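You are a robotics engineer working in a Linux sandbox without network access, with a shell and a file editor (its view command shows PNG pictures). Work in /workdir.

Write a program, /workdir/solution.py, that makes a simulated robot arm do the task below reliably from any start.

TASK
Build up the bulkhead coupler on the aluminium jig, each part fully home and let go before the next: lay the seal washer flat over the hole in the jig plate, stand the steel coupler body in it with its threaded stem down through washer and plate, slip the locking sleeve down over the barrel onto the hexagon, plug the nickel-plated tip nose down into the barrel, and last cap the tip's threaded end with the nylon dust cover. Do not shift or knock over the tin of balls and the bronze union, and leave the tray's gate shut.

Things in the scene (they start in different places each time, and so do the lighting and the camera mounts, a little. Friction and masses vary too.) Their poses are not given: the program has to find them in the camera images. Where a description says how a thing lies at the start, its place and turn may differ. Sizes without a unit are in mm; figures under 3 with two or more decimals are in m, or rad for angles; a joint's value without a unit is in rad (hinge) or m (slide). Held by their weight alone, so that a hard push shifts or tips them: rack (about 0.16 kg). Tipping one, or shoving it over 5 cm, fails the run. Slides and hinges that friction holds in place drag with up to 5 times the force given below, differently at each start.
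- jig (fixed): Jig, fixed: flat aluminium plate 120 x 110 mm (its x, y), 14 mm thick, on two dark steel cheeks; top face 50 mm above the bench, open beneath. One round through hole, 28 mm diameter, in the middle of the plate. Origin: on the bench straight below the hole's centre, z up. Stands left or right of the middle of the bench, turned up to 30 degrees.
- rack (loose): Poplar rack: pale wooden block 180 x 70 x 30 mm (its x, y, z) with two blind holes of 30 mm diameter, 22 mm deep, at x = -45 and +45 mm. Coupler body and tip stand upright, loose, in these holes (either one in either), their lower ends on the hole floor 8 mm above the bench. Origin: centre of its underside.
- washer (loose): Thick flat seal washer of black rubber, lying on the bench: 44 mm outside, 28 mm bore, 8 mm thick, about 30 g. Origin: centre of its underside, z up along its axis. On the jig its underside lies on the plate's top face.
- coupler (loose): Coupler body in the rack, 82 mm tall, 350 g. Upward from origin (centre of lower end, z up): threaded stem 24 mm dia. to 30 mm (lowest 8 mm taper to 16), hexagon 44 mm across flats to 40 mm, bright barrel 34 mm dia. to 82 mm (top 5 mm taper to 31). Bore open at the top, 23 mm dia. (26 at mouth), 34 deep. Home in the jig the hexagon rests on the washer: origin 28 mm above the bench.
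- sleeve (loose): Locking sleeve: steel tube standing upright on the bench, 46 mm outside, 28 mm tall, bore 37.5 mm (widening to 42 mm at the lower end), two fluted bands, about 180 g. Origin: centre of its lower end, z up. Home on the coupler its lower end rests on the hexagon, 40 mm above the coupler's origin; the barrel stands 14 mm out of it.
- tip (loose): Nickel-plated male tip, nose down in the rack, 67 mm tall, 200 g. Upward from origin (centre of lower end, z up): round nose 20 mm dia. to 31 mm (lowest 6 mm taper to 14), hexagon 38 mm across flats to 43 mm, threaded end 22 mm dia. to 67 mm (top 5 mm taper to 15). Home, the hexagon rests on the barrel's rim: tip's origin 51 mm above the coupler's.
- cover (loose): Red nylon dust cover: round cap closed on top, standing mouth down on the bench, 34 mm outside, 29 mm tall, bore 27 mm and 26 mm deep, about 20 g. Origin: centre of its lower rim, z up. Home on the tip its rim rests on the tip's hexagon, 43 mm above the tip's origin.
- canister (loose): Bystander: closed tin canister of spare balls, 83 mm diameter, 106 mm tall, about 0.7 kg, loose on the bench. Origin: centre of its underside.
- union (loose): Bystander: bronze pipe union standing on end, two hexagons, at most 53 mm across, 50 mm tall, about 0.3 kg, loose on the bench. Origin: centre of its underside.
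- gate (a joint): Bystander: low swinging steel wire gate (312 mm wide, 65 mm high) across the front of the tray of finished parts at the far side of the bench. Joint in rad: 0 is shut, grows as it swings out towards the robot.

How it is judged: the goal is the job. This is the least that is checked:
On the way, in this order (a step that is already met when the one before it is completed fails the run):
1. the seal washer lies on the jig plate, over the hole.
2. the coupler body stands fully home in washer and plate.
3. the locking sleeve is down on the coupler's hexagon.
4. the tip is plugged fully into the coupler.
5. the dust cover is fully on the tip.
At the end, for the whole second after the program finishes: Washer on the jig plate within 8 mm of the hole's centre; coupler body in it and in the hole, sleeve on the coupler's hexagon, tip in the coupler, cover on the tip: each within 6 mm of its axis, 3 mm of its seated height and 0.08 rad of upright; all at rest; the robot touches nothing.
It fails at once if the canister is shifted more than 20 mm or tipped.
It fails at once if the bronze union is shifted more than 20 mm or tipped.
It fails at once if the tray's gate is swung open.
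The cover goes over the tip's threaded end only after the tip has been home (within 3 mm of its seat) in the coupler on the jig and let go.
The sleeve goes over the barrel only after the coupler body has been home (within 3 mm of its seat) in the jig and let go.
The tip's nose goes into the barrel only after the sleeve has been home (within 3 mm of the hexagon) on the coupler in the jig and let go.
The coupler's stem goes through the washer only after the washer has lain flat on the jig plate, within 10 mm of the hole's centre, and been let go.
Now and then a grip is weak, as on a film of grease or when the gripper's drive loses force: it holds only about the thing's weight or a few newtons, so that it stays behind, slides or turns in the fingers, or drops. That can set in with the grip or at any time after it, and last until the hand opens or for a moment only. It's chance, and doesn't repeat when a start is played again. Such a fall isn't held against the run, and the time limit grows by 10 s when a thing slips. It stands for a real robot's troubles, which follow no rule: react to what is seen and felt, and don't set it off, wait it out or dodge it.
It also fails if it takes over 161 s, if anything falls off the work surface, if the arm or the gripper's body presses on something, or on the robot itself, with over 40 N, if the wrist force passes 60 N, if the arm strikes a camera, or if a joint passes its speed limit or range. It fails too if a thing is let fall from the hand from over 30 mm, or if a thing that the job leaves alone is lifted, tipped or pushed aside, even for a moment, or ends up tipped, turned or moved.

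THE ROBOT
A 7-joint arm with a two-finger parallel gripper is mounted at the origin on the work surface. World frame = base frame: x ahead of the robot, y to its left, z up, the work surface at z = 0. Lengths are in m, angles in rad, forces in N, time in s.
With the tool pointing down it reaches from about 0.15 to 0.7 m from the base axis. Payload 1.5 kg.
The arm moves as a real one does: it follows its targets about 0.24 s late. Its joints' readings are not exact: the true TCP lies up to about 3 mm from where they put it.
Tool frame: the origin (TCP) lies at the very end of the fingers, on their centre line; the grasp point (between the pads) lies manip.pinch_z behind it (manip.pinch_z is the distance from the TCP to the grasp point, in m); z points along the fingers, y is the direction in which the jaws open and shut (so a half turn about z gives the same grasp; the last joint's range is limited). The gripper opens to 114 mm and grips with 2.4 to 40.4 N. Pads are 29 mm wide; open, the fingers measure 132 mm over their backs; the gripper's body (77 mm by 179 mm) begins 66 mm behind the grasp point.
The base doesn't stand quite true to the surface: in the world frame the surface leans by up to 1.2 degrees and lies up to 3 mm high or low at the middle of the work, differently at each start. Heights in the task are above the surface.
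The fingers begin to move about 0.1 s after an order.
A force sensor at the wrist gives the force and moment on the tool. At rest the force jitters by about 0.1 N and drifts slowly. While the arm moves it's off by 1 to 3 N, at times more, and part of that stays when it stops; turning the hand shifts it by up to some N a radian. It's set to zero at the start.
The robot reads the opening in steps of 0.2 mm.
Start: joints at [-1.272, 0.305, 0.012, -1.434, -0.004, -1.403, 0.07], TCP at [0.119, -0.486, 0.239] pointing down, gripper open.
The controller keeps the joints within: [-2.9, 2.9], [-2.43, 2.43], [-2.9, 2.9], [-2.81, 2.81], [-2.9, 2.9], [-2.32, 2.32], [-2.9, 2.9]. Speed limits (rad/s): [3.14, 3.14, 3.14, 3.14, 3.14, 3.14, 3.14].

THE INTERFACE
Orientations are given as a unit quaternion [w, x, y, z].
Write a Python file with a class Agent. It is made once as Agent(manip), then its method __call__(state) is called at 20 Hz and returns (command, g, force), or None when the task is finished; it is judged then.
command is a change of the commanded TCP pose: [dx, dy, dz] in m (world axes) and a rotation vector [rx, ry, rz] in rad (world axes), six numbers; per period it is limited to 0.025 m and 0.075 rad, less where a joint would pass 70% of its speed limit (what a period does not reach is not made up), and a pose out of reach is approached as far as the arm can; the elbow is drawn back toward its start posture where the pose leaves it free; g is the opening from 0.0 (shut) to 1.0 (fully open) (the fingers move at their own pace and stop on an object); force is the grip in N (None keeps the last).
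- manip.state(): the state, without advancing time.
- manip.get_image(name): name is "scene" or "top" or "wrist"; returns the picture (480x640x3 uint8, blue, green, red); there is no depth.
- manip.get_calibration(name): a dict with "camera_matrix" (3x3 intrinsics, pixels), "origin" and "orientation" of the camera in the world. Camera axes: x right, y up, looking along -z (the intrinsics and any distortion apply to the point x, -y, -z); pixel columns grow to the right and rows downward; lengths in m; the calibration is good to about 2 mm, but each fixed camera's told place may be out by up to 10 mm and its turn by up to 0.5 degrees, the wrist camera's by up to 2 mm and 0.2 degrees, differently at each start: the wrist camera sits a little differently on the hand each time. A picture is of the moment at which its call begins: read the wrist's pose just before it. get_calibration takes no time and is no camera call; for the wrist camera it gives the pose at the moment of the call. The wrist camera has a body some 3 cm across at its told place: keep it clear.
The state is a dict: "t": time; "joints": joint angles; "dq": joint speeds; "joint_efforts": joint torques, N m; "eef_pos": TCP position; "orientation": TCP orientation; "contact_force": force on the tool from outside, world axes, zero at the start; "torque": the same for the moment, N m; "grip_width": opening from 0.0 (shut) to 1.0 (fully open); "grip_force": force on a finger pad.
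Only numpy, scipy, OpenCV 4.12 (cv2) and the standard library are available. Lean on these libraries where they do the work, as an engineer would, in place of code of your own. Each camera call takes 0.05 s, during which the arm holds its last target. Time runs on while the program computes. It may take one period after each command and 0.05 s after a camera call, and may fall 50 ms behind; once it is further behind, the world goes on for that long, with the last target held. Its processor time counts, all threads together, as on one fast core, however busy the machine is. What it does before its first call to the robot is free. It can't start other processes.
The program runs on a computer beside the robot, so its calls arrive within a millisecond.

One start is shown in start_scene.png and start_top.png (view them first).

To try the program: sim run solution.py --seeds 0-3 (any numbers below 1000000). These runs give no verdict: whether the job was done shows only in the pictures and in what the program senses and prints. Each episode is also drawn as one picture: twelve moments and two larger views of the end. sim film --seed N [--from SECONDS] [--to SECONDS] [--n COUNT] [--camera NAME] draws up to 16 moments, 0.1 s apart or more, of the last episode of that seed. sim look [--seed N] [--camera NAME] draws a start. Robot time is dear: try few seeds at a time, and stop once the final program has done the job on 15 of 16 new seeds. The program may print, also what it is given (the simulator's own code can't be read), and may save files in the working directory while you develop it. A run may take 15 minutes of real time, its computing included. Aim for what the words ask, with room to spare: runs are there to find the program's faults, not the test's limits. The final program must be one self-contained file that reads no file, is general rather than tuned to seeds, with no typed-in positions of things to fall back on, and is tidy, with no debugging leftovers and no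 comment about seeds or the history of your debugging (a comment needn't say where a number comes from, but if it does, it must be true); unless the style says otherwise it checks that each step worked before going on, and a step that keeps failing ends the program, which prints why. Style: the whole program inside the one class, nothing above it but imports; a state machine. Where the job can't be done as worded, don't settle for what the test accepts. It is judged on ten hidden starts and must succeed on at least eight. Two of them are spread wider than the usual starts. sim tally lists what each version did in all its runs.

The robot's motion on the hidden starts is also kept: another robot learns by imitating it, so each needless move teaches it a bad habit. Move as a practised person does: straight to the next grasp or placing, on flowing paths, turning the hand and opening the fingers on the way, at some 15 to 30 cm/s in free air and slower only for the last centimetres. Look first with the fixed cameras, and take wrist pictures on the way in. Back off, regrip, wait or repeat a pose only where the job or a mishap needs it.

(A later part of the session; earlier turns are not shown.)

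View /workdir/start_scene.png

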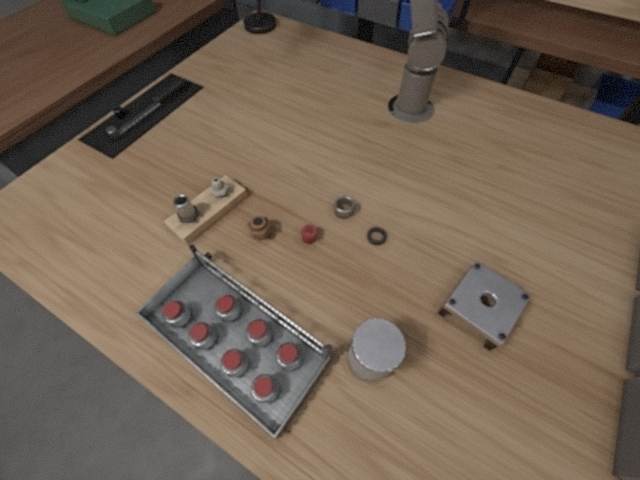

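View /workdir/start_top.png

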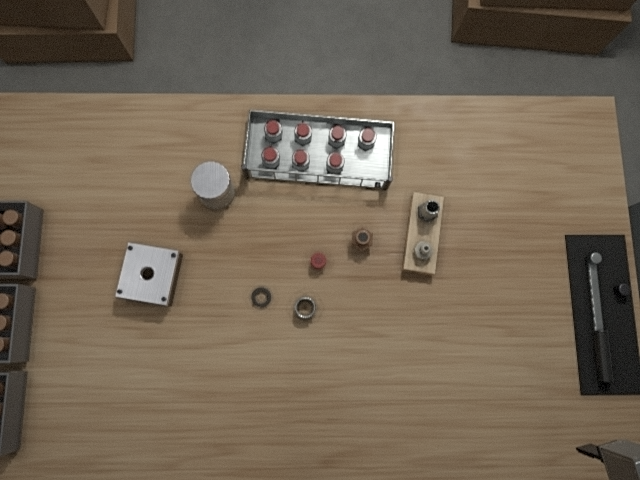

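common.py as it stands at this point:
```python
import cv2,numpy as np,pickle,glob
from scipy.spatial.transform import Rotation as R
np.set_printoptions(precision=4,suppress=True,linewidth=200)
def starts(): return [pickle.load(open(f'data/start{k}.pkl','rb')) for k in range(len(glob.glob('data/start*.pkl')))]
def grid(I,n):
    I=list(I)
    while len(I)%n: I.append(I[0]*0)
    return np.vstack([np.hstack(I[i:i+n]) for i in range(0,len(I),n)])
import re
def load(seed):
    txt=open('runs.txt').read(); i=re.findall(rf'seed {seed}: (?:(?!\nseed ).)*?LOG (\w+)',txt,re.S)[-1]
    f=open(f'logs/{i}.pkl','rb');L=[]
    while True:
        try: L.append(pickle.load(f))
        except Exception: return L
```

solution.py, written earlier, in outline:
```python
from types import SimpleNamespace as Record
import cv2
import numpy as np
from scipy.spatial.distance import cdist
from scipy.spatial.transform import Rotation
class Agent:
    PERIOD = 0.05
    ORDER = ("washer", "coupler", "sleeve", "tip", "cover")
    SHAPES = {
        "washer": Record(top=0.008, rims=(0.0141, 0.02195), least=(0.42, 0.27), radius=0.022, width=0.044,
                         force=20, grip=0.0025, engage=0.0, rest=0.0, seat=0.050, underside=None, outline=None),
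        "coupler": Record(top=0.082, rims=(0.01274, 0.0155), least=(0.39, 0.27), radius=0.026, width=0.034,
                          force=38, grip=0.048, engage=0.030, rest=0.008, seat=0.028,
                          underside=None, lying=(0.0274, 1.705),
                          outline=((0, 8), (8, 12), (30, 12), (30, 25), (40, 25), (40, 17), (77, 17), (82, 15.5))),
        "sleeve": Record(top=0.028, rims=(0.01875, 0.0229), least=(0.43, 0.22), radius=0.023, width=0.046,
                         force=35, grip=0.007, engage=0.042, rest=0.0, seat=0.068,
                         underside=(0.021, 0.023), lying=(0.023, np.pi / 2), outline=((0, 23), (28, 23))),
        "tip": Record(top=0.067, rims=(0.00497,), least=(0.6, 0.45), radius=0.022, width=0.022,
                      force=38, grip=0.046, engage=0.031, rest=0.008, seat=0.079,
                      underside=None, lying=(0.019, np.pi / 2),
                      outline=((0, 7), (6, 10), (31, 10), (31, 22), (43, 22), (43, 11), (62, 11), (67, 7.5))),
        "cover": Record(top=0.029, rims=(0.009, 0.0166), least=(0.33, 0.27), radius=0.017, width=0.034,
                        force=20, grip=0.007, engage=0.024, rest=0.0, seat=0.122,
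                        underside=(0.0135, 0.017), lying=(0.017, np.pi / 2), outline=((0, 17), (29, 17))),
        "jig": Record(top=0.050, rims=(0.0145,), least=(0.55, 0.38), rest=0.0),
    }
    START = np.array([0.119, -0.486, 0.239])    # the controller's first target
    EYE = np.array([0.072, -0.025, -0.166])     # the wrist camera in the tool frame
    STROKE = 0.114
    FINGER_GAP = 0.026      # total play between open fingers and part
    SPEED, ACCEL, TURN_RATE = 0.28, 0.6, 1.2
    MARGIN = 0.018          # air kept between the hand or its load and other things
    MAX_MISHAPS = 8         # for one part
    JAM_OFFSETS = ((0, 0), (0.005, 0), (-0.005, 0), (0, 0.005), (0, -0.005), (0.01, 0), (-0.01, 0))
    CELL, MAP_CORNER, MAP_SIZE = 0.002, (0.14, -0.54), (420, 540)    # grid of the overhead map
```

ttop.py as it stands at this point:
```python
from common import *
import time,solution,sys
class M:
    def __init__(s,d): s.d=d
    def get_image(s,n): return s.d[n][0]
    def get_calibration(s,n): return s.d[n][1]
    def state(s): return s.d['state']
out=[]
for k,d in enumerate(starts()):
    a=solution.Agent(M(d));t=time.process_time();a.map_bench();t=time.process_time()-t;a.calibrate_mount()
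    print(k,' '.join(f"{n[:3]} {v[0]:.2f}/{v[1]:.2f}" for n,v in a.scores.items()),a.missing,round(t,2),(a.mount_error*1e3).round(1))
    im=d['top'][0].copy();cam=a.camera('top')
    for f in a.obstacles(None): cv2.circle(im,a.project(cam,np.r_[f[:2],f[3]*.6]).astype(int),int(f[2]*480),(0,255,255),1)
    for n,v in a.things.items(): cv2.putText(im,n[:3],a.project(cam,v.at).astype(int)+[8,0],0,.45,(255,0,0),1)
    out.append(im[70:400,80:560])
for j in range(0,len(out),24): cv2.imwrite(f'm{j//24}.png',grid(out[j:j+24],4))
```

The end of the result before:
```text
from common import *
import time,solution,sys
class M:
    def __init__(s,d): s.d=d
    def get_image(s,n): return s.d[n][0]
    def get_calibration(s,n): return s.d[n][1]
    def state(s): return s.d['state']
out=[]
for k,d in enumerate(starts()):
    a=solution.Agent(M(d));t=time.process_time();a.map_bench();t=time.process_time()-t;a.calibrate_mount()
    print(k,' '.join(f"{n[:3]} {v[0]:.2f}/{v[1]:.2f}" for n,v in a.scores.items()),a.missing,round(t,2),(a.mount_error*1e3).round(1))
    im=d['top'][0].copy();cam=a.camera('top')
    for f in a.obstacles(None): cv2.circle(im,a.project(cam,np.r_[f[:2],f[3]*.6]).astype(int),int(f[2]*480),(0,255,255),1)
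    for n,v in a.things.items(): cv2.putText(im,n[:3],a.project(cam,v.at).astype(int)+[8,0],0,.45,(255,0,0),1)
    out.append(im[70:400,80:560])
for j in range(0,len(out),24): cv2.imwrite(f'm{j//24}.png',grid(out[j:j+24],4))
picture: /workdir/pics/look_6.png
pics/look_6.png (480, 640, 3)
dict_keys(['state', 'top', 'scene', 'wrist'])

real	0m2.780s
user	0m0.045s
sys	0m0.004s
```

```bash
cd /workdir && mkdir -p looks && for k in $(seq 200 247); do f=$(sim look --seed $k --camera top | sed 's/picture: //'); cp $f looks/$k.png; done
cat > ttop2.py <<'E'
from common import *
import solution,sys
S=starts()
cal=dict(camera_matrix=np.mean([d['top'][1]['camera_matrix'] for d in S],0),origin=np.mean([d['top'][1]['origin'] for d in S],0),orientation=R.from_quat([d['top'][1]['orientation'] for d in S],scalar_first=True).mean().as_quat(scalar_first=True))
class M:
    def __init__(s,im): s.im=im
    def get_image(s,n): return s.im
    def get_calibration(s,n): return cal
out=[]
for f in sorted(glob.glob('looks/*.png')):
    im=cv2.imread(f);a=solution.Agent(M(im));miss=a.map_bench()
    print(f[6:9],' '.join(f"{n[:3]} {v[0]:.2f}/{v[1]:.2f}" for n,v in a.scores.items()),miss)
    im=im.copy();cam=a.camera('top')
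    for g in a.obstacles(): cv2.circle(im,a.project(cam,np.r_[g[:2],g[3]*.6]).astype(int),int(g[2]*480),(0,255,255),1)
    for n,v in a.things.items(): cv2.putText(im,n[:3],a.project(cam,v.at).astype(int)+[8,0],0,.45,(255,0,0),1)
    im=im[70:400,80:560].copy();cv2.putText(im,f[6:9],(3,15),0,.5,(0,0,255),1);out.append(im)
for j in range(0,len(out),24): cv2.imwrite(f'm{j//24}.png',grid(out[j:j+24],4))
E
python3 ttop2.py
```

View /workdir/m0.png

View /workdir/m1.png

```text
200 jig 2.00/0.85 can 0.97/0.49 cov 0.38/0.07 was 0.54/0.16 sle 0.36/0.13 cou 2.04/0.79 tip 0.45/0.09 uni 0.12/0.03 []
201 jig 2.00/0.94 can 0.94/0.48 cov 0.32/0.04 was 0.66/0.06 sle 0.44/0.12 cou 2.25/0.71 tip 0.45/0.15 uni 0.10/0.03 []
202 jig 2.00/1.07 can 0.92/0.48 cov 0.38/0.05 was 0.64/0.06 sle 0.41/0.11 cou 2.05/0.70 tip 0.47/0.06 uni 0.11/0.03 []
203 jig 2.00/0.90 can 0.78/0.48 cov 0.38/0.05 was 0.62/0.02 sle 0.61/0.13 cou 2.03/0.81 tip 0.50/0.12 uni 0.10/0.03 []
204 jig 2.00/1.29 can 0.99/0.45 cov 0.35/0.09 was 0.52/0.03 sle 0.50/0.13 cou 1.98/0.67 tip 0.49/0.10 uni 0.09/0.03 []
205 jig 2.00/0.96 can 0.98/0.48 cov 0.39/0.07 was 0.53/0.01 sle 0.58/0.14 cou 2.56/0.74 tip 0.41/0.07 uni 0.09/0.03 []
206 jig 2.00/1.06 can 0.75/0.48 cov 0.31/0.05 was 0.47/0.01 sle 0.44/0.12 cou 1.15/0.60 tip 0.50/0.09 uni 0.09/0.03 []
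207 jig 2.00/0.93 can 0.71/0.28 cov 0.41/0.08 was 0.34/0.00 sle 0.70/0.12 cou 2.18/0.71 tip 0.50/0.10 uni 0.10/0.03 []
208 jig 2.00/0.90 can 0.77/0.41 cov 0.38/0.07 was 0.57/0.02 sle 0.46/0.13 cou 2.19/0.78 tip 0.49/0.12 uni 0.12/0.03 []
209 jig 2.00/0.92 can 0.95/0.48 cov 0.22/0.07 was 0.23/0.01 sle 0.58/0.13 cou 1.67/0.69 tip 0.44/0.07 uni 0.07/0.03 []
210 jig 2.00/0.79 can 0.99/0.48 cov 0.33/0.08 was 0.41/0.01 sle 0.61/0.17 cou 2.00/0.73 tip 0.48/0.11 uni 0.09/0.03 []
211 jig 2.00/0.96 can 0.60/0.27 cov 0.41/0.07 was 0.56/0.15 sle 0.59/0.13 cou 2.38/0.68 tip 0.51/0.08 uni 0.12/0.03 []
212 jig 2.00/0.83 can 0.88/0.49 cov 0.26/0.04 was 0.40/0.00 sle 0.40/0.12 cou 1.18/0.60 tip 0.29/0.11 uni 0.05/0.03 []
213 jig 1.96/1.06 can 0.96/0.47 cov 0.22/0.05 was 0.23/0.04 sle 0.55/0.12 cou 1.27/0.61 tip 0.45/0.06 uni 0.06/0.03 []
214 jig 1.99/0.81 can 0.89/0.46 cov 0.23/0.06 was 0.35/-0.00 sle 0.38/0.17 cou 1.13/0.62 tip 0.34/0.09 uni 0.07/0.03 []
215 jig 2.00/1.02 can 0.97/0.48 cov 0.32/0.05 was 0.50/0.09 sle 0.48/0.15 cou 2.24/0.72 tip 0.45/0.08 uni 0.09/0.04 []
216 jig 2.00/0.78 can 0.98/0.27 cov 0.36/0.07 was 0.53/0.01 sle 0.58/0.11 cou 1.99/0.54 tip 0.50/0.11 uni 0.12/0.03 []
217 jig 2.00/0.78 can 0.96/0.39 cov 0.32/0.05 was 0.51/0.07 sle 0.49/0.14 cou 0.80/0.79 tip 0.34/0.24 uni 0.09/0.03 []
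218 jig 2.00/0.83 can 0.98/0.36 cov 0.37/0.05 was 0.48/0.03 sle 0.55/0.11 cou 2.25/0.75 tip 0.43/0.08 uni 0.10/0.03 []
219 jig 2.00/1.15 can 0.82/0.48 cov 0.22/0.04 was 0.28/0.04 sle 0.55/0.12 cou 1.28/0.64 tip 0.45/0.05 uni 0.08/0.03 []
220 jig 2.00/1.00 can 0.99/0.46 cov 0.30/0.05 was 0.32/0.04 sle 0.46/0.13 cou 1.49/0.54 tip 0.48/0.07 uni 0.08/0.03 []
221 jig 1.97/1.16 can 0.93/0.48 cov 0.26/0.05 was 0.39/0.08 sle 0.45/0.11 cou 1.11/0.46 tip 0.44/0.08 uni 0.09/0.03 []
222 jig 2.00/1.01 can 0.90/0.48 cov 0.28/0.03 was 0.30/0.03 sle 0.56/0.12 cou 1.22/0.62 tip 0.36/0.07 uni 0.06/0.03 []
223 jig 2.00/0.89 can 0.96/0.48 cov 0.36/0.06 was 0.46/0.01 sle 0.61/0.15 cou 1.86/0.70 tip 0.44/0.17 uni 0.10/0.03 []
224 jig 1.89/0.79 can 0.99/0.43 cov 0.25/0.04 was 0.41/0.02 sle 0.45/0.09 cou 1.13/0.58 tip 0.32/0.06 uni 0.05/0.03 []
225 jig 2.00/0.86 can 0.96/0.48 cov 0.33/0.07 was 0.52/0.05 sle 0.56/0.15 cou 2.02/0.64 tip 0.53/0.08 uni 0.07/0.04 []
226 jig 2.00/0.97 can 0.96/0.48 cov 0.27/0.06 was 0.32/0.01 sle 0.51/0.20 cou 1.49/0.78 tip 0.48/0.16 uni 0.08/0.03 []
227 jig 2.00/0.83 can 0.94/0.28 cov 0.29/0.04 was 0.47/0.02 sle 0.62/0.14 cou 1.22/0.72 tip 0.40/0.05 uni 0.05/0.03 []
228 jig 2.00/0.87 can 0.91/0.22 cov 0.33/0.04 was 0.40/-0.00 sle 0.51/0.10 cou 1.48/0.71 tip 0.52/0.19 uni 0.08/0.03 []
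229 jig 2.00/1.02 can 0.91/0.47 cov 0.33/0.05 was 0.53/0.08 sle 0.60/0.13 cou 1.37/0.62 tip 0.46/0.13 uni 0.09/0.03 []
230 jig 2.00/1.10 can 0.97/0.47 cov 0.32/0.04 was 0.40/0.02 sle 0.62/0.12 cou 2.21/0.62 tip 0.51/0.09 uni 0.07/0.04 []
231 jig 2.00/0.94 can 0.80/0.48 cov 0.27/0.06 was 0.27/0.01 sle 0.51/0.09 cou 1.24/0.58 tip 0.32/0.10 uni 0.08/0.03 []
232 jig 2.00/0.83 can 0.89/0.30 cov 0.35/0.05 was 0.50/0.00 sle 0.61/0.13 cou 1.99/0.74 tip 0.48/0.06 uni 0.10/0.03 []
233 jig 2.00/0.82 can 0.88/0.29 cov 0.39/0.06 was 0.56/0.03 sle 0.62/0.12 cou 2.01/0.92 tip 0.45/0.11 uni 0.11/0.04 []
234 jig 2.00/0.85 can 0.85/0.31 cov 0.35/0.06 was 0.52/0.03 sle 0.56/0.12 cou 1.85/0.88 tip 0.40/0.26 uni 0.10/0.03 []
235 jig 1.92/1.03 can 0.98/0.46 cov 0.29/0.04 was 0.17/0.05 sle 0.37/0.12 cou 1.24/0.63 tip 0.31/0.11 uni 0.06/0.03 []
236 jig 2.00/1.14 can 0.93/0.33 cov 0.29/0.08 was 0.52/0.00 sle 0.76/0.14 cou 2.25/0.63 tip 0.47/0.13 uni 0.10/0.03 []
237 jig 2.00/0.87 can 0.82/0.28 cov 0.38/0.08 was 0.61/0.01 sle 0.54/0.17 cou 2.44/0.77 tip 0.45/0.12 uni 0.11/0.03 []
238 jig 2.00/0.88 can 0.84/0.26 cov 0.34/0.07 was 0.46/-0.00 sle 0.55/0.14 cou 1.76/0.58 tip 0.55/0.06 uni 0.08/0.04 []
239 jig 2.00/0.91 can 0.79/0.30 cov 0.39/0.08 was 0.57/0.00 sle 0.51/0.14 cou 2.66/0.85 tip 0.46/0.12 uni 0.11/0.03 []
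240 jig 2.00/1.00 can 0.79/0.48 cov 0.38/0.07 was 0.50/0.01 sle 0.52/0.13 cou 2.43/0.70 tip 0.47/0.14 uni 0.10/0.03 []
241 jig 2.00/0.87 can 0.98/0.44 cov 0.35/0.07 was 0.69/0.00 sle 0.57/0.13 cou 2.33/0.73 tip 0.38/0.12 uni 0.11/0.03 []
242 jig 2.00/1.14 can 0.93/0.45 cov 0.25/0.07 was 0.40/0.05 sle 0.47/0.14 cou 2.44/0.71 tip 0.39/0.21 uni 0.11/0.04 []
243 jig 2.00/0.85 can 0.86/0.31 cov 0.32/0.07 was 0.46/0.09 sle 0.44/0.10 cou 2.20/0.60 tip 0.42/0.06 uni 0.11/0.03 []
244 jig 2.00/0.83 can 0.89/0.28 cov 0.36/0.07 was 0.55/-0.00 sle 0.52/0.14 cou 1.81/0.69 tip 0.33/0.15 uni 0.10/0.03 []
245 jig 1.88/1.06 can 0.98/0.41 cov 0.22/0.03 was 0.43/0.00 sle 0.52/0.09 cou 1.04/0.51 tip 0.40/0.07 uni 0.05/0.03 []
246 jig 2.00/0.86 can 0.85/0.29 cov 0.39/0.06 was 0.64/0.04 sle 0.54/0.13 cou 2.23/0.90 tip 0.64/0.07 uni 0.10/0.04 []
247 jig 2.00/1.08 can 0.78/0.44 cov 0.38/0.06 was 0.62/0.01 sle 0.61/0.12 cou 1.91/0.62 tip 0.56/0.11 uni 0.11/0.03 []
```

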